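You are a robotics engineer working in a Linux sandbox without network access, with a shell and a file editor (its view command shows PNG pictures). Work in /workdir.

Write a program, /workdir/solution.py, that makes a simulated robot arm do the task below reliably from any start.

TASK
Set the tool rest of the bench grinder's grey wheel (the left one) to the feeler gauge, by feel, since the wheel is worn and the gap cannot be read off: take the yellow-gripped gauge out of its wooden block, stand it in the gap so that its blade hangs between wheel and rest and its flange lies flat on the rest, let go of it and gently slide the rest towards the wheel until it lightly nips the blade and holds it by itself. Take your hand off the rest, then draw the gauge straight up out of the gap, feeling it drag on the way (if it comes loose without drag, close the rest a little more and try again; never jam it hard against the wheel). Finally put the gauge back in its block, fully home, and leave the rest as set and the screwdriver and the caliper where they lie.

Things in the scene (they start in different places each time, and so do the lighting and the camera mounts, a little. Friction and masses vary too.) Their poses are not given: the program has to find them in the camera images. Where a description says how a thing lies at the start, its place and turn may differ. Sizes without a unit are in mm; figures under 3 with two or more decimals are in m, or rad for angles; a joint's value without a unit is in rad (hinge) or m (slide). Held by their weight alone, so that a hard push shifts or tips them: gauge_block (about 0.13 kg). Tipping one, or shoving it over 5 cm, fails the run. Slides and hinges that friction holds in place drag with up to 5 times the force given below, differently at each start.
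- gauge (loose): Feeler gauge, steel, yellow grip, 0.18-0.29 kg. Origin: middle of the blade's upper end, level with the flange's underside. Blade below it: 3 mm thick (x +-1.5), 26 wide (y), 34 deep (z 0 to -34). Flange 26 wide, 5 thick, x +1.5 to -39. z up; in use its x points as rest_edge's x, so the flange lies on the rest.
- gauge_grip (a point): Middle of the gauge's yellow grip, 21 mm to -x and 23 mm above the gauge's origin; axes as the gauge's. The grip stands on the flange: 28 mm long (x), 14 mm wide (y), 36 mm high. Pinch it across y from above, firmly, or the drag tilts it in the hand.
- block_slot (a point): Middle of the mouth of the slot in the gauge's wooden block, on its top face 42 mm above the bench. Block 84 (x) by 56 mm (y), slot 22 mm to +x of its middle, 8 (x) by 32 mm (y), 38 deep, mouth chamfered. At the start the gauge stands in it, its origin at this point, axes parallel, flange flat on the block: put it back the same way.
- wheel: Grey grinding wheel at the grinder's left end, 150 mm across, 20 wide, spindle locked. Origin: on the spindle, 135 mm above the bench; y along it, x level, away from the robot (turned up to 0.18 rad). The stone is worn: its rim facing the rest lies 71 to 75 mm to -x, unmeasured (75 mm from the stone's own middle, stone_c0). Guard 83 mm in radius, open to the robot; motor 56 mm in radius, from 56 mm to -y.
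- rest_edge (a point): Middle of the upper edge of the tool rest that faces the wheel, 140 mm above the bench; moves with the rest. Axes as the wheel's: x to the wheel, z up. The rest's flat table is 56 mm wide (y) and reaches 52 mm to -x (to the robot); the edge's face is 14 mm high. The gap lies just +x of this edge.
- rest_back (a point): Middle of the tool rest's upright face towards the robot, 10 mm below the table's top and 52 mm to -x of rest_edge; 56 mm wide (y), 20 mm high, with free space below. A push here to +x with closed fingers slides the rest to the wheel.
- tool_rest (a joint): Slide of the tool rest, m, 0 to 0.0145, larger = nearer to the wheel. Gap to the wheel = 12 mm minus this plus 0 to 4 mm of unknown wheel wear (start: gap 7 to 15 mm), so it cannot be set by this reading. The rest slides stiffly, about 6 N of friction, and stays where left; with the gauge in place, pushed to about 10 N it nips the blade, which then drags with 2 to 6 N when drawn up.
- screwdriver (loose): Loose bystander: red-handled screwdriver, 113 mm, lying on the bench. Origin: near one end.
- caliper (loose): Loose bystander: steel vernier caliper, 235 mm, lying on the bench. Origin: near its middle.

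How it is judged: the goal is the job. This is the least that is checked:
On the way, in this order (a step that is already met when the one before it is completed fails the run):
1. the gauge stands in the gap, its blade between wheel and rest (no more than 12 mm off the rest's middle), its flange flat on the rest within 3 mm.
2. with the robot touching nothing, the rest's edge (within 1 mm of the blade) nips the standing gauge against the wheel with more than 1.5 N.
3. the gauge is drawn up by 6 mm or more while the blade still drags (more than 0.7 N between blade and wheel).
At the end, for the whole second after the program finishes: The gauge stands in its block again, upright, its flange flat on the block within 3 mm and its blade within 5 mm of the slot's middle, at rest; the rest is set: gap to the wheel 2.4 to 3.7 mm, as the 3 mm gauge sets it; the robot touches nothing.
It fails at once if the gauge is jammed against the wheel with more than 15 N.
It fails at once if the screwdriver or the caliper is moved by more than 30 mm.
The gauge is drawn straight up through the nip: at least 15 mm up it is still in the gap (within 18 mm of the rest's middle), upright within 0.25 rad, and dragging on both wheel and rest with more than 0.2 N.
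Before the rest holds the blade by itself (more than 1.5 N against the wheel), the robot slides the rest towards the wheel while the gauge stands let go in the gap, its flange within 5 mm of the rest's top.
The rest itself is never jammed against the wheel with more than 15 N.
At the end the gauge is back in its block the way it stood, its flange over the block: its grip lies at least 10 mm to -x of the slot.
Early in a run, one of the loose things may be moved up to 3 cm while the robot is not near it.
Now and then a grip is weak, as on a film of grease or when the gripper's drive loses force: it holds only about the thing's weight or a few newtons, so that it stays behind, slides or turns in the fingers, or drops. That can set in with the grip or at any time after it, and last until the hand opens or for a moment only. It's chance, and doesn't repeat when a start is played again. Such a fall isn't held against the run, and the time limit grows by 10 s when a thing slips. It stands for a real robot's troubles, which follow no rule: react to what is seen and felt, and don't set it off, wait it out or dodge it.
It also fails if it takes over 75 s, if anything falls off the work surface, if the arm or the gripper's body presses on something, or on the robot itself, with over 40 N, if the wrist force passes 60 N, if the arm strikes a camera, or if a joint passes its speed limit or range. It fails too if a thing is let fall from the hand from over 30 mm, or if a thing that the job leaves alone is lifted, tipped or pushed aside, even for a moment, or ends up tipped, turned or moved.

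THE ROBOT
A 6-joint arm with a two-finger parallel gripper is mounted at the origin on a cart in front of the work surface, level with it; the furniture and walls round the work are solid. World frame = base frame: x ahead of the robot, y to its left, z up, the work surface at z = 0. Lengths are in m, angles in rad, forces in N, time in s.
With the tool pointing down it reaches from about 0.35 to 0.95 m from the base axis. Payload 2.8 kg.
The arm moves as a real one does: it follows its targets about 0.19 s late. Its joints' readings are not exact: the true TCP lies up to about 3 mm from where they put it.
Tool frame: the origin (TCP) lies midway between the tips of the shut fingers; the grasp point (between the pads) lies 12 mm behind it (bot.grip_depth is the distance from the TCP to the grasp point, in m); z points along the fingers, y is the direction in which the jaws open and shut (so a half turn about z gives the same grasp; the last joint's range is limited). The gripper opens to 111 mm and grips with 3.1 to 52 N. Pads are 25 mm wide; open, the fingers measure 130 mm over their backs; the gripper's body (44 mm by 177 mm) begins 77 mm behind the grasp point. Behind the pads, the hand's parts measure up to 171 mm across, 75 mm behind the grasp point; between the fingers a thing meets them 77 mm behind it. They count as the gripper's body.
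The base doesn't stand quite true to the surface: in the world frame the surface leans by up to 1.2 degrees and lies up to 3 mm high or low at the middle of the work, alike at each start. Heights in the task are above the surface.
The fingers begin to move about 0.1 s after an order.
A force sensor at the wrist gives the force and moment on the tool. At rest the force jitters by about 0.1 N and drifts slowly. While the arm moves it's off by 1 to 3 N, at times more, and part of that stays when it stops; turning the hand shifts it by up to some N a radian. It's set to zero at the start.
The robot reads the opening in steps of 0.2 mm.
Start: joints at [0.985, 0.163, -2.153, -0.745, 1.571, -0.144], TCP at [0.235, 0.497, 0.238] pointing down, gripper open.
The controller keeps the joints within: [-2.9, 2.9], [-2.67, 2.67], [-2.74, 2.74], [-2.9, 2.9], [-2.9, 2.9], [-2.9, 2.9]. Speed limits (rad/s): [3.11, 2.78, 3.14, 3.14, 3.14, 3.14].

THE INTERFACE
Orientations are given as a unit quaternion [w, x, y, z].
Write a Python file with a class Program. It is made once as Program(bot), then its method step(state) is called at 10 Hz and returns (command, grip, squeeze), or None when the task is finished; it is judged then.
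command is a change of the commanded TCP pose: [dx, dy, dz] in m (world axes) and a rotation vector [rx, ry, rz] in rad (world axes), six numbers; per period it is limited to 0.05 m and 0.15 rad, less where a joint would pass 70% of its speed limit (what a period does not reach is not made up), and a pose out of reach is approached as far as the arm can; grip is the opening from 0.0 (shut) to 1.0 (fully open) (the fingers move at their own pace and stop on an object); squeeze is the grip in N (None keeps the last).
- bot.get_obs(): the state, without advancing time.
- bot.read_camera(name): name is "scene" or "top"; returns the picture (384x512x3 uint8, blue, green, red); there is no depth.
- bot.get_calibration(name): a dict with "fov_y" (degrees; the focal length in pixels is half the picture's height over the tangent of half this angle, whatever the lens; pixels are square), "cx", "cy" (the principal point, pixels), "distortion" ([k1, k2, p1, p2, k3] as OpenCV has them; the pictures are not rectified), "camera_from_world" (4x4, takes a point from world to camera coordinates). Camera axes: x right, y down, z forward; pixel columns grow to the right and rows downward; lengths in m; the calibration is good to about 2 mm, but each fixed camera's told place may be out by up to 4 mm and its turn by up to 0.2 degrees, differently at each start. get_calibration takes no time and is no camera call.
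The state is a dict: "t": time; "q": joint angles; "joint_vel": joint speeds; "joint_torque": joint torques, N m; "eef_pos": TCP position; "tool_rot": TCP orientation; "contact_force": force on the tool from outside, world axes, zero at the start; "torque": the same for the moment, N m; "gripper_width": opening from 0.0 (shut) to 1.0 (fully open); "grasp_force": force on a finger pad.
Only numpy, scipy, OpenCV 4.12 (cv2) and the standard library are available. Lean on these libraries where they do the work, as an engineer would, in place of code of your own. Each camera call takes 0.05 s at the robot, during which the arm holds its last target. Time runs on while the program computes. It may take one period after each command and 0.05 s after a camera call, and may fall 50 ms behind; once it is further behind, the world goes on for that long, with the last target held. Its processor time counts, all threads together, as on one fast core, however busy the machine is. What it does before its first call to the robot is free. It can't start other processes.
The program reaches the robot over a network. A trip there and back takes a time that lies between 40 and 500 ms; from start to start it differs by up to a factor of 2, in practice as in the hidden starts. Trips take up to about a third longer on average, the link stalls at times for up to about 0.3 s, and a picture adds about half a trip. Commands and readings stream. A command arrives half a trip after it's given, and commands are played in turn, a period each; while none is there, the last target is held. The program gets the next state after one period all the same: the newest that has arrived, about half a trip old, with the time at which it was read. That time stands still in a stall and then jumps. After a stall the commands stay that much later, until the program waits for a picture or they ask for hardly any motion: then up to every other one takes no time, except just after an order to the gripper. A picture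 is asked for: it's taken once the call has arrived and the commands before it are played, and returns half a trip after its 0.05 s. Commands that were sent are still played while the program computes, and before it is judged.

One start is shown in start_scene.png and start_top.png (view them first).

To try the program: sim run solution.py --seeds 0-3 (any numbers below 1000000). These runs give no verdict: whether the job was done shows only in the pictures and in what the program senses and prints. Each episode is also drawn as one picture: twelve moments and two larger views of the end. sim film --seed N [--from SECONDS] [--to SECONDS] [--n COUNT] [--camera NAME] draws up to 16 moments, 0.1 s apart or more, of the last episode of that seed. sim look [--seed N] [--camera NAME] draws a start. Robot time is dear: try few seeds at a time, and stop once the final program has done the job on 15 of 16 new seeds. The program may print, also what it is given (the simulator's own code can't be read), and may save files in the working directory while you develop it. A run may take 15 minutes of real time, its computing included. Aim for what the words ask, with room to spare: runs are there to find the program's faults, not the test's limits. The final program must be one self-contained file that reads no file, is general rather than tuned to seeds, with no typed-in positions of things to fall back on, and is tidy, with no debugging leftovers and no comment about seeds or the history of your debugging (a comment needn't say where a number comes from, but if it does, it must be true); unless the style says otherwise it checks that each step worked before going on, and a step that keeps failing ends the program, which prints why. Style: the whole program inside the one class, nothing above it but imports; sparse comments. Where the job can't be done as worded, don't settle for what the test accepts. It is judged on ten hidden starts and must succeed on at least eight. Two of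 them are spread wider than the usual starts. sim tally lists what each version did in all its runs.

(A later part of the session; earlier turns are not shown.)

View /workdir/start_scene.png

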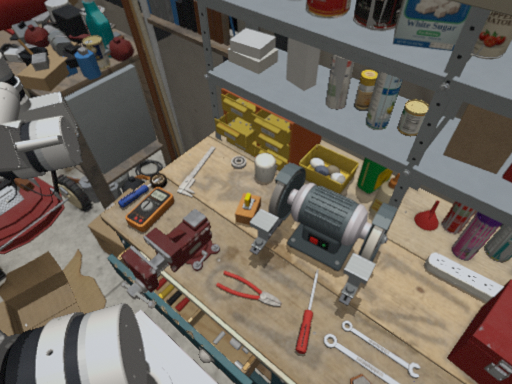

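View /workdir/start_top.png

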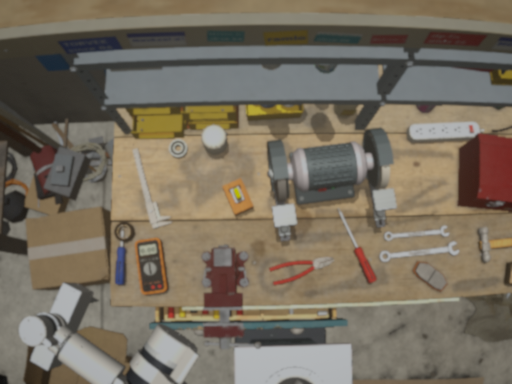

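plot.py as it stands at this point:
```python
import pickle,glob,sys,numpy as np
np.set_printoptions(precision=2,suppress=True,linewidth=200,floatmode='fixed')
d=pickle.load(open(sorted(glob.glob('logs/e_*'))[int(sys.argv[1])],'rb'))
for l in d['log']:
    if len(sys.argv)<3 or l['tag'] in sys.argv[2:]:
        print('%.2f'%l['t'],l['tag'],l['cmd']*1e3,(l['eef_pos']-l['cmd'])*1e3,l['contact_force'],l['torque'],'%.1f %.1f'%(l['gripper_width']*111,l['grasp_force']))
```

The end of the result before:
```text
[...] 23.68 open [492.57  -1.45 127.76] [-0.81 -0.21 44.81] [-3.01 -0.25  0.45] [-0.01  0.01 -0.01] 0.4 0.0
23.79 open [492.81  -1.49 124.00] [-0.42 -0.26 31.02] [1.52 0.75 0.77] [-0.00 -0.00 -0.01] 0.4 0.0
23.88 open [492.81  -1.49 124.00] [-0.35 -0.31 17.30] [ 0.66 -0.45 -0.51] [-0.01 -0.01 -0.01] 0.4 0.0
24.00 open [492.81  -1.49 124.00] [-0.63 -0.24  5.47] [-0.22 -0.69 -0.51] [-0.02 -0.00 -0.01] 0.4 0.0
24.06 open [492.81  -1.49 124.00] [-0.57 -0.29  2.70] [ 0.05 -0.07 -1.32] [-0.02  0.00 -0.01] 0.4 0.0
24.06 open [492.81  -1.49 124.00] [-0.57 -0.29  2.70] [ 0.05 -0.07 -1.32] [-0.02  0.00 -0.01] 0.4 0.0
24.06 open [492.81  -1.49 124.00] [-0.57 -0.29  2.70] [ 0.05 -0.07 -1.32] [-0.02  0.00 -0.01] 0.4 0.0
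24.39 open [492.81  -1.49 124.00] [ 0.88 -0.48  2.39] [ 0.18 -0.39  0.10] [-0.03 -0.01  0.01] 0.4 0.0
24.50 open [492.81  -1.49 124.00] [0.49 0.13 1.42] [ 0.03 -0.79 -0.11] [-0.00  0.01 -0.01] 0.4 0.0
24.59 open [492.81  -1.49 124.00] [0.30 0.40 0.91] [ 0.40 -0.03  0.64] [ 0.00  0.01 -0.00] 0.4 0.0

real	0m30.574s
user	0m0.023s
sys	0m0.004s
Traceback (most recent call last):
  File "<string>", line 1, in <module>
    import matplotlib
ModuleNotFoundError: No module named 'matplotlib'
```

```bash
cd /workdir; python3 plot.py -1 push hold back close2 draw | cut -c1-125
```

View /workdir/pics/film_13_0.png

```text
25.11 push [493.01  -1.53 124.00] [-0.02  0.45  0.58] [ 0.07 -0.14 -0.20] [-0.01 -0.01  0.00] 0.4 0.0
25.22 push [493.21  -1.56 124.00] [-0.19  0.52  0.61] [ 0.21 -0.25  0.26] [-0.01 -0.01 -0.01] 0.4 0.0
25.32 push [493.40  -1.60 124.00] [-0.41  0.56  0.53] [ 0.18 -0.19  0.08] [-0.00 -0.01 -0.01] 0.4 0.0
25.41 push [493.60  -1.63 124.00] [-0.64  0.58  0.43] [0.11 0.20 0.00] [-0.00 -0.02 -0.01] 0.4 0.0
25.52 push [493.80  -1.67 124.00] [-0.89  0.64  0.30] [ 0.27 -0.10 -0.09] [-0.01 -0.00 -0.01] 0.4 0.0
25.59 push [493.99  -1.70 124.00] [-1.10  0.67  0.20] [ 0.37 -0.20  0.33] [-0.01 -0.00  0.01] 0.4 0.0
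25.70 push [494.19  -1.74 124.00] [-1.35  0.73  0.07] [ 0.01 -0.35  0.41] [-0.02 -0.00 -0.01] 0.4 0.0
25.78 push [494.39  -1.77 124.00] [-1.56  0.75 -0.00] [0.34 0.05 0.31] [-0.01  0.00 -0.01] 0.4 0.0
25.78 push [494.58  -1.81 124.00] [-1.76  0.78 -0.00] [0.34 0.05 0.31] [-0.01  0.00 -0.01] 0.4 0.0
26.02 push [494.78  -1.84 124.00] [-2.06  0.83 -0.28] [ 0.16 -0.29  0.37] [-0.02 -0.00 -0.03] 0.4 0.0
26.10 push [494.98  -1.88 124.00] [-1.62  0.76  0.05] [ 0.29 -0.63  0.94] [-0.00  0.00  0.00] 0.4 0.0
26.22 push [495.17  -1.91 124.00] [-0.42  0.53  0.78] [-0.15 -0.25 -0.41] [-0.02 -0.00 -0.03] 0.4 0.0
26.30 push [495.37  -1.95 124.00] [-0.13  0.53  1.00] [ 0.27 -0.27 -0.56] [-0.02 -0.01  0.02] 0.4 0.0
26.41 push [495.57  -1.98 124.00] [0.17 0.46 1.20] [ 0.16 -0.65 -0.33] [-0.02  0.02  0.00] 0.4 0.0
26.52 push [495.77  -2.02 124.00] [-0.11  0.69  0.82] [-0.14 -0.20 -0.21] [-0.02  0.00 -0.01] 0.4 0.0
26.62 push [495.96  -2.05 124.00] [-0.18  0.70  0.76] [-0.10 -0.45 -0.19] [-0.03  0.00  0.00] 0.4 0.0
26.72 push [496.16  -2.09 124.00] [-0.25  0.73  0.66] [ 0.04 -0.52 -0.22] [-0.02  0.01 -0.02] 0.4 0.0
26.82 push [496.36  -2.12 124.00] [-0.25  0.72  0.68] [-0.01 -0.66 -0.13] [-0.01  0.00  0.01] 0.4 0.0
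26.92 push [496.55  -2.16 124.00] [-0.28  0.73  0.63] [ 0.06 -0.53 -0.27] [-0.02 -0.00  0.00] 0.4 0.0
26.92 push [496.75  -2.19 124.00] [-0.48  0.77  0.63] [ 0.06 -0.53 -0.27] [-0.02 -0.00  0.00] 0.4 0.0
26.92 push [496.95  -2.23 124.00] [-0.68  0.80  0.63] [ 0.06 -0.53 -0.27] [-0.02 -0.00  0.00] 0.4 0.0
27.23 push [497.14  -2.26 124.00] [-0.42  0.74  0.58] [-0.04 -0.36 -0.20] [-0.02 -0.01 -0.01] 0.4 0.0
27.32 push [497.34  -2.30 124.00] [-0.46  0.77  0.58] [ 0.24 -0.32 -0.39] [-0.01 -0.01 -0.01] 0.4 0.0
27.42 push [497.54  -2.33 124.00] [-0.45  0.77  0.59] [ 0.18 -0.44 -0.05] [-0.02  0.01 -0.02] 0.4 0.0
27.52 push [497.73  -2.37 124.00] [-0.44  0.76  0.58] [ 0.38 -0.09  0.02] [-0.01  0.01  0.01] 0.4 0.0
27.62 push [497.93  -2.40 124.00] [-0.42  0.77  0.59] [ 0.13 -0.17 -0.05] [-0.03 -0.00 -0.00] 0.4 0.0
27.71 push [498.13  -2.44 124.00] [-0.46  0.77  0.58] [-0.09 -0.25  0.13] [-0.03  0.01  0.01] 0.4 0.0
27.82 push [498.33  -2.47 124.00] [-0.44  0.77  0.58] [ 0.23 -0.33 -0.06] [-0.03  0.03 -0.01] 0.4 0.0
27.92 push [498.52  -2.51 124.00] [-0.43  0.78  0.60] [ 0.18 -0.51 -0.06] [-0.01  0.01 -0.01] 0.4 0.0
28.02 push [498.72  -2.54 124.00] [-0.44  0.80  0.60] [ 0.02 -0.17 -0.21] [-0.02  0.01 -0.02] 0.4 0.0
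28.10 push [498.92  -2.58 124.00] [-0.46  0.81  0.59] [ 0.23 -0.39  0.03] [-0.02 -0.02  0.01] 0.4 0.0
28.22 push [499.11  -2.62 124.00] [-0.44  0.77  0.60] [-0.21 -0.07 -0.13] [-0.02 -0.00 -0.00] 0.4 0.0
28.31 push [499.31  -2.65 124.00] [-0.43  0.81  0.59] [-0.05 -0.36 -0.14] [0.00 0.01 0.01] 0.4 0.0
28.41 push [499.51  -2.69 124.00] [-0.46  0.80  0.57] [ 0.07 -0.44  0.10] [-0.02 -0.01 -0.01] 0.4 0.0
28.42 push [499.70  -2.72 124.00] [-0.65  0.85  0.55] [-0.30 -0.16  0.27] [-0.01 -0.00 -0.01] 0.4 0.0
28.42 push [499.90  -2.76 124.00] [-0.84  0.89  0.55] [-0.30 -0.16  0.27] [-0.01 -0.00 -0.01] 0.4 0.0
28.71 push [500.10  -2.79 124.00] [-0.45  0.81  0.61] [ 0.27 -0.17 -0.26] [-0.02 -0.00  0.00] 0.4 0.0
28.80 push [500.29  -2.83 124.00] [-0.56  0.82  0.60] [ 0.39 -0.24 -0.06] [-0.01  0.00  0.00] 0.4 0.0
28.92 push [500.49  -2.86 124.00] [-0.55  0.82  0.58] [ 0.12 -0.39 -0.20] [-0.01 -0.02 -0.01] 0.4 0.0
29.02 push [500.69  -2.90 124.00] [-0.36  0.81  0.63] [ 0.49 -0.09  0.37] [-0.01 -0.00 -0.01] 0.4 0.0
29.12 push [500.88  -2.93 124.00] [-0.38  0.80  0.56] [ 0.52 -0.30 -0.04] [-0.03  0.00  0.01] 0.4 0.0
29.19 push [501.08  -2.97 124.00] [-0.36  0.78  0.59] [ 0.07 -0.63  0.03] [-0.01 -0.02  0.01] 0.4 0.0
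29.32 push [501.28  -3.00 124.00] [-0.35  0.71  0.59] [ 0.02 -0.47  0.31] [-0.00 -0.00 -0.02] 0.4 0.0
29.42 push [501.48  -3.04 124.00] [-0.39  0.64  0.55] [ 0.31 -0.40  0.23] [-0.02 -0.00 -0.02] 0.4 0.0
29.51 push [501.67  -3.07 124.00] [-0.39  0.63  0.58] [-0.02 -0.02 -0.20] [-0.01  0.01 -0.01] 0.4 0.0
29.60 push [501.87  -3.11 124.00] [-0.40  0.64  0.59] [ 0.05 -0.24 -0.28] [-0.01  0.01  0.01] 0.4 0.0
29.71 push [502.07  -3.14 124.00] [-0.38  0.66  0.58] [ 0.32 -0.25 -0.27] [-0.01 -0.01  0.01] 0.4 0.0
29.82 push [502.26  -3.18 124.00] [-0.35  0.65  0.60] [ 0.11  0.24 -0.06] [-0.02  0.00  0.02] 0.4 0.0
29.90 push [502.46  -3.21 124.00] [-0.41  0.66  0.56] [ 0.21  0.01 -0.41] [-0.01  0.01  0.00] 0.4 0.0
30.02 push [502.66  -3.25 124.00] [-0.39  0.66  0.56] [ 0.13 -0.12 -0.29] [-0.02  0.00  0.01] 0.4 0.0
30.12 push [502.85  -3.28 124.00] [-0.36  0.64  0.59] [ 0.22 -0.31 -0.02] [-0.01  0.00 -0.00] 0.4 0.0
30.15 push [503.05  -3.32 124.00] [-0.51  0.68  0.58] [-0.03 -0.40  0.09] [ 0.00 -0.01  0.00] 0.4 0.0
30.15 push [503.25  -3.35 124.00] [-0.71  0.71  0.58] [-0.03 -0.40  0.09] [ 0.00 -0.01  0.00] 0.4 0.0
30.42 push [503.44  -3.39 124.00] [-0.48  0.66  0.56] [ 0.44 -0.20 -0.13] [-0.01 -0.01  0.01] 0.4 0.0
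30.52 push [503.64  -3.42 124.00] [-0.50  0.69  0.58] [ 0.46 -0.36 -0.01] [-0.01 -0.01 -0.00] 0.4 0.0
30.62 push [503.84  -3.46 124.00] [-0.47  0.68  0.61] [ 0.07 -0.19  0.18] [-0.01  0.01  0.00] 0.4 0.1
30.73 push [504.04  -3.49 124.00] [-0.57  0.71  0.54] [-2.81  0.18  2.66] [ 0.06  0.59 -0.03] 0.4 1.6
30.81 push [504.23  -3.53 124.00] [-0.73  0.76  0.48] [-5.78  0.68  5.26] [ 0.15  1.10 -0.01] 0.4 2.9
30.92 push [504.43  -3.56 124.00] [-0.88  0.77  0.43] [-8.99  1.02  8.18] [0.22 1.74 0.01] 0.4 4.7
31.01 push [504.63  -3.60 124.00] [-1.09  0.80  0.38] [-10.88   1.44   9.58] [ 0.29  2.10 -0.03] 0.4 5.7
31.11 push [504.82  -3.63 124.00] [-1.23  0.84  0.33] [-11.84   1.39  10.29] [ 0.30  2.26 -0.02] 0.4 6.1
31.22 push [505.02  -3.67 124.00] [-1.21  0.86  0.34] [-11.59   1.40  10.43] [ 0.31  2.26 -0.02] 0.4 6.1
31.32 push [505.22  -3.70 124.00] [-1.23  0.83  0.30] [-11.54   1.42  10.26] [ 0.28  2.26 -0.02] 0.4 6.1
31.42 push [505.41  -3.74 124.00] [-1.23  0.79  0.32] [-11.55   1.17  10.29] [ 0.27  2.26 -0.02] 0.4 6.1
31.52 push [505.61  -3.77 124.00] [-1.19  0.84  0.34] [-11.84   1.13  10.35] [ 0.25  2.28 -0.04] 0.4 6.1
31.62 push [505.81  -3.81 124.00] [-1.21  0.84  0.32] [-11.88   0.97  10.37] [ 0.25  2.27 -0.01] 0.4 6.1
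31.72 push [506.00  -3.84 124.00] [-1.20  0.83  0.33] [-11.80   1.28  10.21] [ 0.22  2.27 -0.04] 0.4 6.1
31.82 push [506.20  -3.88 124.00] [-1.20  0.84  0.34] [-11.56   1.06  10.51] [ 0.23  2.28 -0.03] 0.4 6.1
31.82 push [506.40  -3.91 124.00] [-1.40  0.87  0.34] [-11.56   1.06  10.51] [ 0.23  2.28 -0.03] 0.4 6.1
32.02 push [506.60  -3.95 124.00] [-1.22  0.81  0.34] [-11.86   0.89  10.58] [ 0.19  2.27 -0.01] 0.4 6.1
32.10 push [506.79  -3.98 124.00] [-1.26  0.86  0.33] [-11.82   0.82  10.27] [ 0.17  2.28 -0.01] 0.4 6.1
32.22 push [506.99  -4.02 124.00] [-1.20  0.84  0.34] [-11.75   0.72  10.31] [ 0.18  2.27 -0.02] 0.4 6.1
32.32 push [507.19  -4.05 124.00] [-1.20  0.83  0.32] [-11.73   0.53  10.19] [ 0.16  2.28 -0.02] 0.4 6.1
32.42 push [507.38  -4.09 124.00] [-1.13  0.81  0.38] [-12.12   0.69  10.46] [ 0.14  2.30 -0.03] 0.4 6.1
32.50 push [507.58  -4.12 124.00] [-1.15  0.81  0.39] [-12.02   1.02  10.54] [ 0.12  2.30 -0.02] 0.4 6.1
32.61 push [507.78  -4.16 124.00] [-1.17  0.82  0.34] [-11.95   0.29  10.50] [ 0.11  2.30 -0.03] 0.4 6.1
32.72 push [507.97  -4.19 124.00] [-1.14  0.85  0.35] [-11.97   0.34  10.46] [ 0.08  2.32 -0.05] 0.4 6.1
32.82 push [508.17  -4.23 124.00] [-1.13  0.85  0.36] [-12.02   0.22  10.66] [ 0.07  2.31 -0.02] 0.4 6.1
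32.89 push [508.37  -4.26 124.00] [-1.21  0.83  0.33] [-12.16   0.06  10.65] [ 0.08  2.32 -0.05] 0.4 6.1
33.02 push [508.56  -4.30 124.00] [-1.15  0.82  0.33] [-12.47   0.28  10.43] [ 0.09  2.32 -0.02] 0.4 6.1
33.11 push [508.76  -4.33 124.00] [-1.16  0.84  0.35] [-12.27   0.38  10.68] [ 0.08  2.32 -0.03] 0.4 6.1
33.21 push [508.96  -4.37 124.00] [-1.17  0.83  0.34] [-11.89   0.50  10.54] [ 0.07  2.30 -0.04] 0.4 6.1
33.32 push [509.15  -4.40 124.00] [-1.18  0.81  0.33] [-12.08  -0.04  10.67] [ 0.06  2.30 -0.04] 0.4 6.1
33.42 push [509.35  -4.44 124.00] [-1.17  0.85  0.36] [-12.14  -0.02  10.52] [ 0.04  2.31 -0.03] 0.4 6.1
33.52 push [509.55  -4.47 124.00] [-1.15  0.83  0.33] [-11.78   2.64  10.26] [0.54 2.20 0.00] 0.4 6.1
33.62 push [509.75  -4.51 124.00] [-1.26  0.74  0.22] [-11.38   4.72   9.74] [0.94 2.18 0.02] 0.4 6.1
33.72 push [509.94  -4.54 124.00] [-1.21  0.73  0.27] [-11.12   4.71   9.75] [0.93 2.15 0.04] 0.4 6.1
33.82 push [510.14  -4.58 124.00] [-1.23  0.73  0.26] [-10.98   4.54   9.91] [0.93 2.15 0.01] 0.4 6.1
33.92 push [510.34  -4.61 124.00] [-1.19  0.74  0.28] [-11.38   4.30  10.08] [0.93 2.16 0.02] 0.4 6.1
34.01 push [510.53  -4.65 124.00] [-1.26  0.72  0.24] [-11.28   4.34   9.92] [0.90 2.16 0.04] 0.4 6.1
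34.12 push [510.73  -4.68 124.00] [-1.23  0.74  0.27] [-11.31   4.57   9.93] [0.92 2.17 0.02] 0.4 6.1
34.22 push [510.93  -4.72 124.00] [-1.23  0.71  0.23] [-11.60   4.55   9.72] [0.92 2.15 0.03] 0.4 6.1
34.33 push [511.12  -4.75 124.00] [-1.18  0.73  0.27] [-11.35   4.54   9.54] [0.93 2.18 0.01] 0.4 6.1
34.39 push [511.32  -4.79 124.00] [-1.25  0.75  0.25] [-11.50   4.39   9.82] [0.91 2.15 0.03] 0.4 6.1
34.39 push [511.52  -4.82 124.00] [-1.44  0.78  0.25] [-11.50   4.39   9.82] [0.91 2.15 0.03] 0.4 6.1
34.62 push [511.71  -4.86 124.00] [-1.30  0.74  0.25] [-12.73   4.44  11.10] [0.89 2.41 0.02] 0.4 6.8
34.71 push [511.91  -4.89 124.00] [-1.34  0.79  0.21] [-12.84   4.15  11.22] [0.86 2.44 0.02] 0.4 6.8
34.81 push [512.11  -4.93 124.00] [-1.27  0.74  0.24] [-12.61   4.29  11.15] [0.86 2.44 0.04] 0.4 6.8
34.90 push [512.31  -4.96 124.00] [-1.28  0.76  0.24] [-13.21   4.04  11.23] [0.84 2.45 0.02] 0.4 6.8
35.00 push [512.50  -5.00 124.00] [-1.30  0.73  0.21] [-12.88   3.94  10.90] [0.82 2.46 0.01] 0.4 6.8
35.12 push [512.70  -5.03 124.00] [-1.26  0.76  0.22] [-12.51   3.85  11.02] [0.83 2.47 0.03] 0.4 6.8
35.21 push [512.90  -5.07 124.00] [-1.30  0.76  0.21] [-12.94   4.04  11.10] [0.81 2.47 0.01] 0.4 6.8
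35.32 push [513.09  -5.10 124.00] [-1.24  0.74  0.24] [-13.44   3.87  11.32] [0.80 2.57 0.02] 0.4 7.1
35.41 push [513.29  -5.14 124.00] [-1.40  0.75  0.20] [-17.12   4.43  15.17] [0.89 3.22 0.00] 0.4 8.9
35.52 push [513.49  -5.17 124.00] [-1.54  0.80  0.17] [-19.88   4.67  17.47] [0.95 3.76 0.01] 0.4 10.3
35.62 hold [513.49  -5.17 124.00] [-1.53  0.77  0.11] [-22.04   4.67  19.05] [ 0.96  4.16 -0.00] 0.4 11.3
35.72 hold [513.49  -5.17 124.00] [-1.47  0.78  0.09] [-25.07   5.01  21.98] [1.04 4.73 0.03] 0.4 12.9
35.82 hold [513.49  -5.17 124.00] [-1.45  0.77  0.08] [-26.09   5.20  22.93] [1.03 4.92 0.02] 0.4 13.4
35.91 hold [513.49  -5.17 124.00] [-1.46  0.78  0.07] [-26.35   5.06  23.04] [1.07 4.96 0.02] 0.4 13.5
36.02 hold [513.49  -5.17 124.00] [-1.47  0.77  0.07] [-26.59   5.09  23.27] [1.06 5.02 0.01] 0.4 13.6
36.11 hold [513.49  -5.17 124.00] [-1.48  0.78  0.06] [-26.56   5.28  23.41] [ 1.09  5.01 -0.01] 0.4 13.6
36.20 hold [513.49  -5.17 124.00] [-1.48  0.75  0.05] [-26.52   5.02  23.60] [1.05 5.01 0.02] 0.4 13.6
36.32 hold [513.49  -5.17 124.00] [-1.45  0.77  0.06] [-26.54   5.34  23.51] [1.07 5.01 0.03] 0.4 13.6
36.42 hold [513.49  -5.17 124.00] [-1.48  0.77  0.04] [-26.62   5.47  23.40] [1.07 5.02 0.01] 0.4 13.6
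36.52 hold [513.49  -5.17 124.00] [-1.46  0.77  0.05] [-26.40   5.08  23.39] [1.06 5.01 0.02] 0.4 13.6
36.62 back [512.70  -5.03 124.00] [-0.71  0.66  0.02] [-26.64   5.35  23.58] [1.07 5.02 0.01] 0.4 13.6
36.72 back [510.53  -4.65 124.00] [1.48 0.25 0.04] [-26.57   5.24  23.47] [1.07 5.01 0.02] 0.4 13.6
36.82 back [507.58  -4.12 124.00] [ 4.45 -0.31  0.07] [-26.39   5.18  23.40] [1.07 5.02 0.00] 0.4 13.6
36.92 back [504.63  -3.60 124.00] [ 7.42 -0.81  0.08] [-26.46   5.33  23.58] [1.06 5.01 0.03] 0.4 13.6
37.02 back [502.46  -3.21 124.00] [ 9.15 -1.17 -0.24] [ 0.99 -0.44  0.20] [-0.01 -0.01 -0.03] 0.4 0.0
37.11 back [501.67  -3.07 124.00] [ 7.64 -0.91 -1.62] [ 0.29 -1.23  0.15] [-0.01 -0.00 -0.01] 0.4 0.0
37.22 back [500.99  -2.95 127.76] [ 4.21 -0.40 -6.43] [ 0.58 -1.26  0.17] [-0.01 -0.00 -0.01] 0.4 0.0
37.33 back [499.08  -2.61 138.31] [  3.92  -0.35 -15.65] [ 0.71 -0.62  0.06] [-0.01 -0.00 -0.01] 0.4 0.0
37.42 back [496.31  -2.12 153.54] [  6.38  -0.83 -27.89] [ 0.84 -0.20 -0.79] [-0.02  0.01 -0.00] 0.4 0.0
37.52 back [493.25  -1.57 170.46] [  8.47  -1.20 -38.66] [ 0.61 -1.45 -1.38] [-0.02 -0.00 -0.00] 0.4 0.0
37.61 back [490.48  -1.08 185.69] [  8.08  -1.17 -45.06] [ 0.55 -0.53 -1.80] [-0.02 -0.02 -0.02] 0.4 0.0
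37.71 back [488.57  -0.74 196.24] [  5.25  -0.73 -42.57] [ 1.13 -0.72 -0.08] [-0.02 -0.02 -0.00] 0.4 0.0
37.82 back [487.89  -0.62 200.00] [  2.39  -0.28 -29.42] [-0.40  0.03 -0.23] [-0.02 -0.01  0.01] 0.4 0.0
37.92 back [487.89  -0.62 200.00] [  0.76   0.02 -14.61] [-0.00 -1.04  1.27] [-0.00 -0.00  0.01] 0.4 0.0
38.02 back [487.89  -0.62 200.00] [-0.52  0.23 -4.77] [-0.49  0.27  0.56] [-0.01  0.04 -0.00] 0.4 0.0
38.11 back [487.89  -0.62 200.00] [-0.80  0.27 -0.99] [ 0.09 -0.59  0.64] [-0.01 -0.00 -0.01] 6.2 0.0
38.22 back [487.89  -0.62 200.00] [-0.84  0.28 -0.77] [ 0.44 -0.96 -0.15] [-0.04 -0.00  0.01] 18.8 0.0
38.72 back [492.37  -1.42 200.00] [-4.51  0.93 -0.18] [ 0.49 -0.22 -0.00] [-0.01 -0.02 -0.01] 44.4 0.0
38.81 back [504.63  -3.60 200.00] [-16.58   3.11  -0.04] [ 0.31 -0.29 -0.48] [-0.01  0.02 -0.02] 44.4 0.0
38.81 back [521.36  -6.57 200.00] [-33.32   6.09  -0.04] [ 0.31 -0.29 -0.48] [-0.01  0.02 -0.02] 44.4 0.0
39.01 back [538.10  -9.55 200.00] [-40.03   7.39   5.57] [ 0.67 -0.41  0.59] [-0.02 -0.00 -0.01] 44.4 0.0
39.12 back [550.35 -11.73 200.00] [-44.94   8.35   3.79] [-0.65  0.24 -0.85] [0.01 0.06 0.00] 44.4 0.0
39.22 back [554.84 -12.53 200.00] [-37.84   7.26   2.60] [-1.90  0.98 -0.34] [-0.02  0.02 -0.01] 44.4 0.0
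39.32 back [554.84 -12.53 195.70] [-23.36   4.85   6.17] [-0.10 -0.32 -0.61] [-0.01 -0.03  0.01] 44.4 0.0
39.41 back [554.84 -12.53 184.45] [-11.93   2.99  16.38] [ 0.49 -1.08  0.35] [-0.01 -0.07  0.03] 44.4 0.0
39.52 back [554.84 -12.53 170.55] [-3.97  1.65 28.98] [-0.07 -0.16  0.12] [-0.02 -0.05 -0.00] 44.4 0.0
39.62 back [554.84 -12.53 159.30] [-2.78  1.21 36.09] [ 0.71  0.88 -0.23] [0.03 0.07 0.00] 44.4 0.0
39.72 back [554.84 -12.53 155.00] [ 2.20 -0.09 36.67] [ 1.98 -0.99  1.03] [-0.02 -0.06 -0.00] 44.4 0.0
39.82 back [554.84 -12.53 155.00] [ 3.88 -0.53 25.95] [-1.74 -1.60 -0.02] [-0.01 -0.01 -0.01] 44.4 0.0
39.92 back [554.84 -12.53 155.00] [ 3.07 -0.42 13.15] [ 1.34 -0.52 -0.11] [-0.00 -0.03 -0.01] 44.4 0.0
40.02 back [554.84 -12.53 155.00] [ 1.84 -0.21  4.15] [-0.00  0.36 -1.04] [-0.00 -0.02 -0.00] 44.4 0.0
40.12 back [554.84 -12.53 155.00] [ 1.14 -0.05  1.71] [-0.11 -0.46 -0.44] [-0.02  0.01  0.01] 44.4 0.0
40.22 back [554.84 -12.53 155.00] [ 1.14 -0.07  1.85] [ 0.04 -0.18  0.11] [-0.01  0.01 -0.00] 44.4 0.0
40.30 back [554.84 -12.53 155.00] [ 0.95 -0.09  1.77] [ 0.01 -0.05 -0.03] [-0.02  0.01 -0.00] 44.4 0.0
40.41 close2 [554.84 -12.53 155.00] [ 0.75 -0.01  1.66] [ 0.04 -0.14 -0.04] [-0.02  0.00 -0.01] 44.4 0.0
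40.51 close2 [554.84 -12.53 155.00] [ 0.60 -0.01  1.57] [ 0.26 -0.37  0.10] [ 0.01 -0.00 -0.01] 44.4 0.0
40.62 close2 [554.84 -12.53 155.00] [ 0.56 -0.00  1.56] [ 0.28 -0.07 -0.00] [-0.02  0.01 -0.00] 42.9 0.0
40.71 close2 [554.84 -12.53 155.00] [0.45 0.00 1.30] [ 0.30 -0.57  0.37] [-0.01 -0.00 -0.00] 34.0 0.0
40.79 close2 [554.84 -12.53 155.00] [0.26 0.02 0.74] [ 0.16 -0.12  0.11] [-0.02  0.00 -0.01] 24.1 0.0
40.90 close2 [554.84 -12.53 155.00] [0.23 0.29 0.45] [-2.31 -0.72  4.14] [ 0.10  0.50 -0.05] 13.9 40.0
41.02 close2 [554.84 -12.53 155.00] [0.21 0.31 0.46] [-1.78 -1.03  3.25] [-0.09  0.39 -0.05] 13.9 40.0
41.12 close2 [554.84 -12.53 155.00] [0.18 0.32 0.38] [-1.90 -0.78  3.20] [-0.08  0.38 -0.04] 13.9 40.0
41.19 close2 [554.84 -12.53 155.00] [0.21 0.29 0.46] [-1.80 -1.06  3.02] [-0.09  0.38 -0.04] 13.9 40.0
41.30 close2 [554.84 -12.53 155.00] [0.22 0.31 0.46] [-1.82 -0.88  3.02] [-0.09  0.37 -0.05] 13.9 40.0
41.41 close2 [554.84 -12.53 155.00] [0.21 0.28 0.43] [-1.88 -0.89  3.31] [-0.10  0.39 -0.04] 13.9 40.0
41.51 close2 [554.84 -12.53 155.00] [0.20 0.31 0.42] [-1.83 -0.88  3.05] [-0.10  0.37 -0.05] 13.9 40.0
41.61 draw [554.84 -12.53 156.20] [ 0.19  0.30 -0.79] [-1.77 -0.92  3.23] [-0.08  0.38 -0.04] 13.9 40.0
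41.72 draw [554.84 -12.53 157.40] [ 0.18  0.28 -1.97] [-1.55 -0.85  2.94] [-0.09  0.37 -0.06] 13.9 40.0
41.82 draw [554.84 -12.53 158.60] [ 0.19  0.29 -3.17] [-1.89 -1.16  3.04] [-0.07  0.36 -0.06] 13.9 40.0
41.92 draw [554.84 -12.53 159.80] [ 0.21  0.31 -4.36] [-1.79 -1.05  3.05] [-0.10  0.36 -0.05] 13.9 40.0
42.02 draw [554.84 -12.53 161.00] [ 0.23  0.30 -5.54] [-1.65 -0.86  2.83] [-0.09  0.39 -0.05] 13.9 40.0
42.12 draw [554.84 -12.53 162.20] [-0.20  0.38 -6.62] [12.11 -1.92 -9.36] [-0.38 -2.59 -0.05] 13.9 40.0
42.23 draw [554.84 -12.53 163.40] [-0.77  0.45 -6.79] [12.97 -1.99 -8.88] [-0.47 -2.65 -0.06] 13.9 40.0
42.32 draw [554.84 -12.53 164.60] [-1.15  0.54 -7.00] [12.53 -2.76 -9.02] [-0.48 -2.66 -0.06] 13.9 40.0
42.42 draw [554.84 -12.53 165.80] [-1.65  0.63 -7.41] [12.16 -2.49 -9.12] [-0.48 -2.70 -0.07] 13.9 40.0
42.52 draw [554.84 -12.53 167.00] [-2.16  0.69 -7.84] [12.35 -2.50 -8.65] [-0.49 -2.70 -0.08] 13.9 40.0
42.61 draw [554.84 -12.53 168.20] [-2.65  0.77 -8.35] [12.34 -2.38 -8.75] [-0.48 -2.75 -0.07] 13.9 40.0
42.72 draw [554.84 -12.53 169.40] [-3.02  0.87 -8.54] [10.48 -2.03 -8.05] [-0.41 -2.27 -0.08] 13.9 40.0
42.82 draw [554.84 -12.53 170.60] [-3.02  0.84 -8.58] [10.22 -1.24 -8.18] [-0.36 -2.10 -0.05] 13.9 40.0
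42.92 draw [554.84 -12.53 171.80] [-3.00  0.83 -8.57] [ 9.14 -1.74 -7.83] [-0.35 -2.06 -0.06] 13.9 40.0
43.01 draw [554.84 -12.53 173.00] [-3.05  0.86 -8.75] [ 8.84 -1.50 -7.49] [-0.35 -2.03 -0.05] 13.9 40.0
43.12 draw [554.84 -12.53 174.20] [-3.04  0.87 -8.63] [ 8.64 -1.65 -7.28] [-0.36 -2.00 -0.07] 13.9 40.0
43.22 draw [554.84 -12.53 175.40] [-3.01  0.83 -8.63] [ 8.73 -1.66 -6.97] [-0.33 -1.96 -0.06] 13.9 40.0
43.30 draw [554.84 -12.53 176.60] [-3.06  0.87 -8.91] [ 8.73 -2.05 -6.76] [-0.33 -1.92 -0.07] 13.9 40.0
43.42 draw [554.84 -12.53 177.80] [-3.06  0.87 -8.71] [ 8.28 -1.48 -7.53] [-0.32 -1.88 -0.05] 13.9 40.0
43.51 draw [554.84 -12.53 179.00] [-3.06  0.85 -8.83] [ 8.07 -1.24 -7.14] [-0.31 -1.86 -0.04] 13.9 40.0
43.62 draw [554.84 -12.53 180.20] [-3.06  0.85 -8.73] [ 8.30 -1.31 -7.01] [-0.33 -1.85 -0.07] 13.9 40.0
43.72 draw [554.84 -12.53 181.40] [-3.08  0.89 -8.79] [ 7.33 -1.67 -7.07] [-0.32 -1.79 -0.06] 13.9 40.0
43.82 draw [554.84 -12.53 182.60] [-3.06  0.85 -8.79] [ 7.87 -1.11 -6.70] [-0.29 -1.78 -0.06] 13.9 40.0
43.88 draw [554.84 -12.53 183.80] [-3.09  0.87 -9.28] [ 7.91 -1.83 -6.72] [-0.31 -1.77 -0.06] 13.9 40.0
44.02 draw [554.84 -12.53 185.00] [-3.09  0.87 -8.82] [ 7.21 -1.77 -6.42] [-0.32 -1.73 -0.06] 13.9 40.0
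44.09 draw [554.84 -12.53 186.20] [-3.12  0.85 -9.16] [ 7.27 -1.42 -6.77] [-0.31 -1.69 -0.03] 13.9 40.0
44.21 draw [554.84 -12.53 187.40] [-3.10  0.84 -8.95] [ 7.22 -1.49 -6.45] [-0.30 -1.61 -0.05] 13.9 40.0
44.32 draw [554.84 -12.53 188.60] [-3.12  0.87 -8.92] [ 6.59 -1.21 -6.35] [-0.28 -1.58 -0.06] 13.9 40.0
44.41 draw [554.84 -12.53 189.80] [-3.13  0.85 -9.02] [ 5.94 -1.22 -6.53] [-0.27 -1.52 -0.04] 13.9 40.0
44.52 draw [554.84 -12.53 191.00] [-3.12  0.86 -8.92] [ 6.85 -0.95 -5.89] [-0.27 -1.50 -0.05] 13.9 40.0
44.61 draw [554.84 -12.53 192.20] [-3.13  0.85 -9.06] [ 6.34 -1.78 -5.42] [-0.27 -1.45 -0.04] 13.9 40.0
44.71 draw [554.84 -12.53 193.40] [-3.13  0.89 -9.08] [ 5.98 -1.51 -5.88] [-0.26 -1.42 -0.03] 13.9 40.0
44.83 draw [554.84 -12.53 194.60] [-3.16  0.89 -8.93] [ 5.67 -0.93 -6.17] [-0.26 -1.42 -0.02] 13.9 40.0
44.92 draw [554.84 -12.53 195.80] [-3.18  0.85 -9.07] [ 6.14 -0.68 -6.10] [-0.27 -1.45 -0.01] 13.9 40.0
45.02 draw [554.84 -12.53 197.00] [-3.19  0.87 -9.11] [ 6.31 -1.50 -5.68] [-0.27 -1.39 -0.01] 13.9 40.0
45.12 draw [554.84 -12.53 198.20] [-3.26  0.89 -9.21] [ 4.98 -1.35 -5.58] [-0.23 -1.14 -0.00] 13.9 40.0
45.20 draw [554.84 -12.53 199.40] [-3.49  0.95 -9.47] [ 0.22 -0.90 -2.88] [-0.02  0.02 -0.00] 13.9 40.0
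45.32 draw [554.84 -12.53 199.40] [-1.97  0.65 -5.80] [ 0.55  0.23 -3.14] [ 0.01 -0.03 -0.01] 13.9 40.0
45.41 draw [554.84 -12.53 199.40] [-0.94  0.51 -3.01] [ 0.47 -0.07 -2.75] [-0.03 -0.02 -0.00] 13.9 40.0
45.51 draw [554.84 -12.53 199.40] [-0.37  0.43 -0.92] [ 0.03 -0.79 -2.54] [-0.01  0.01 -0.01] 13.9 40.0
45.56 draw [554.84 -12.53 199.40] [-0.19  0.40 -0.26] [ 0.00 -0.95 -2.62] [ 0.00  0.01 -0.01] 13.9 40.0
45.72 draw [554.84 -12.53 199.40] [-0.01  0.36  0.26] [ 0.44  0.00 -2.70] [-0.02  0.00 -0.01] 13.9 40.0
45.81 draw [554.84 -12.53 199.40] [0.06 0.32 0.31] [ 0.20 -0.38 -2.62] [-0.02  0.02 -0.00] 13.9 40.0
45.92 draw [554.84 -12.53 199.40] [0.11 0.33 0.33] [ 0.15 -0.06 -2.74] [-0.00  0.01 -0.00] 13.9 40.0
46.02 draw [554.84 -12.53 199.40] [0.17 0.31 0.38] [ 0.41 -0.30 -2.60] [-0.01 -0.00  0.00] 13.9 40.0
```

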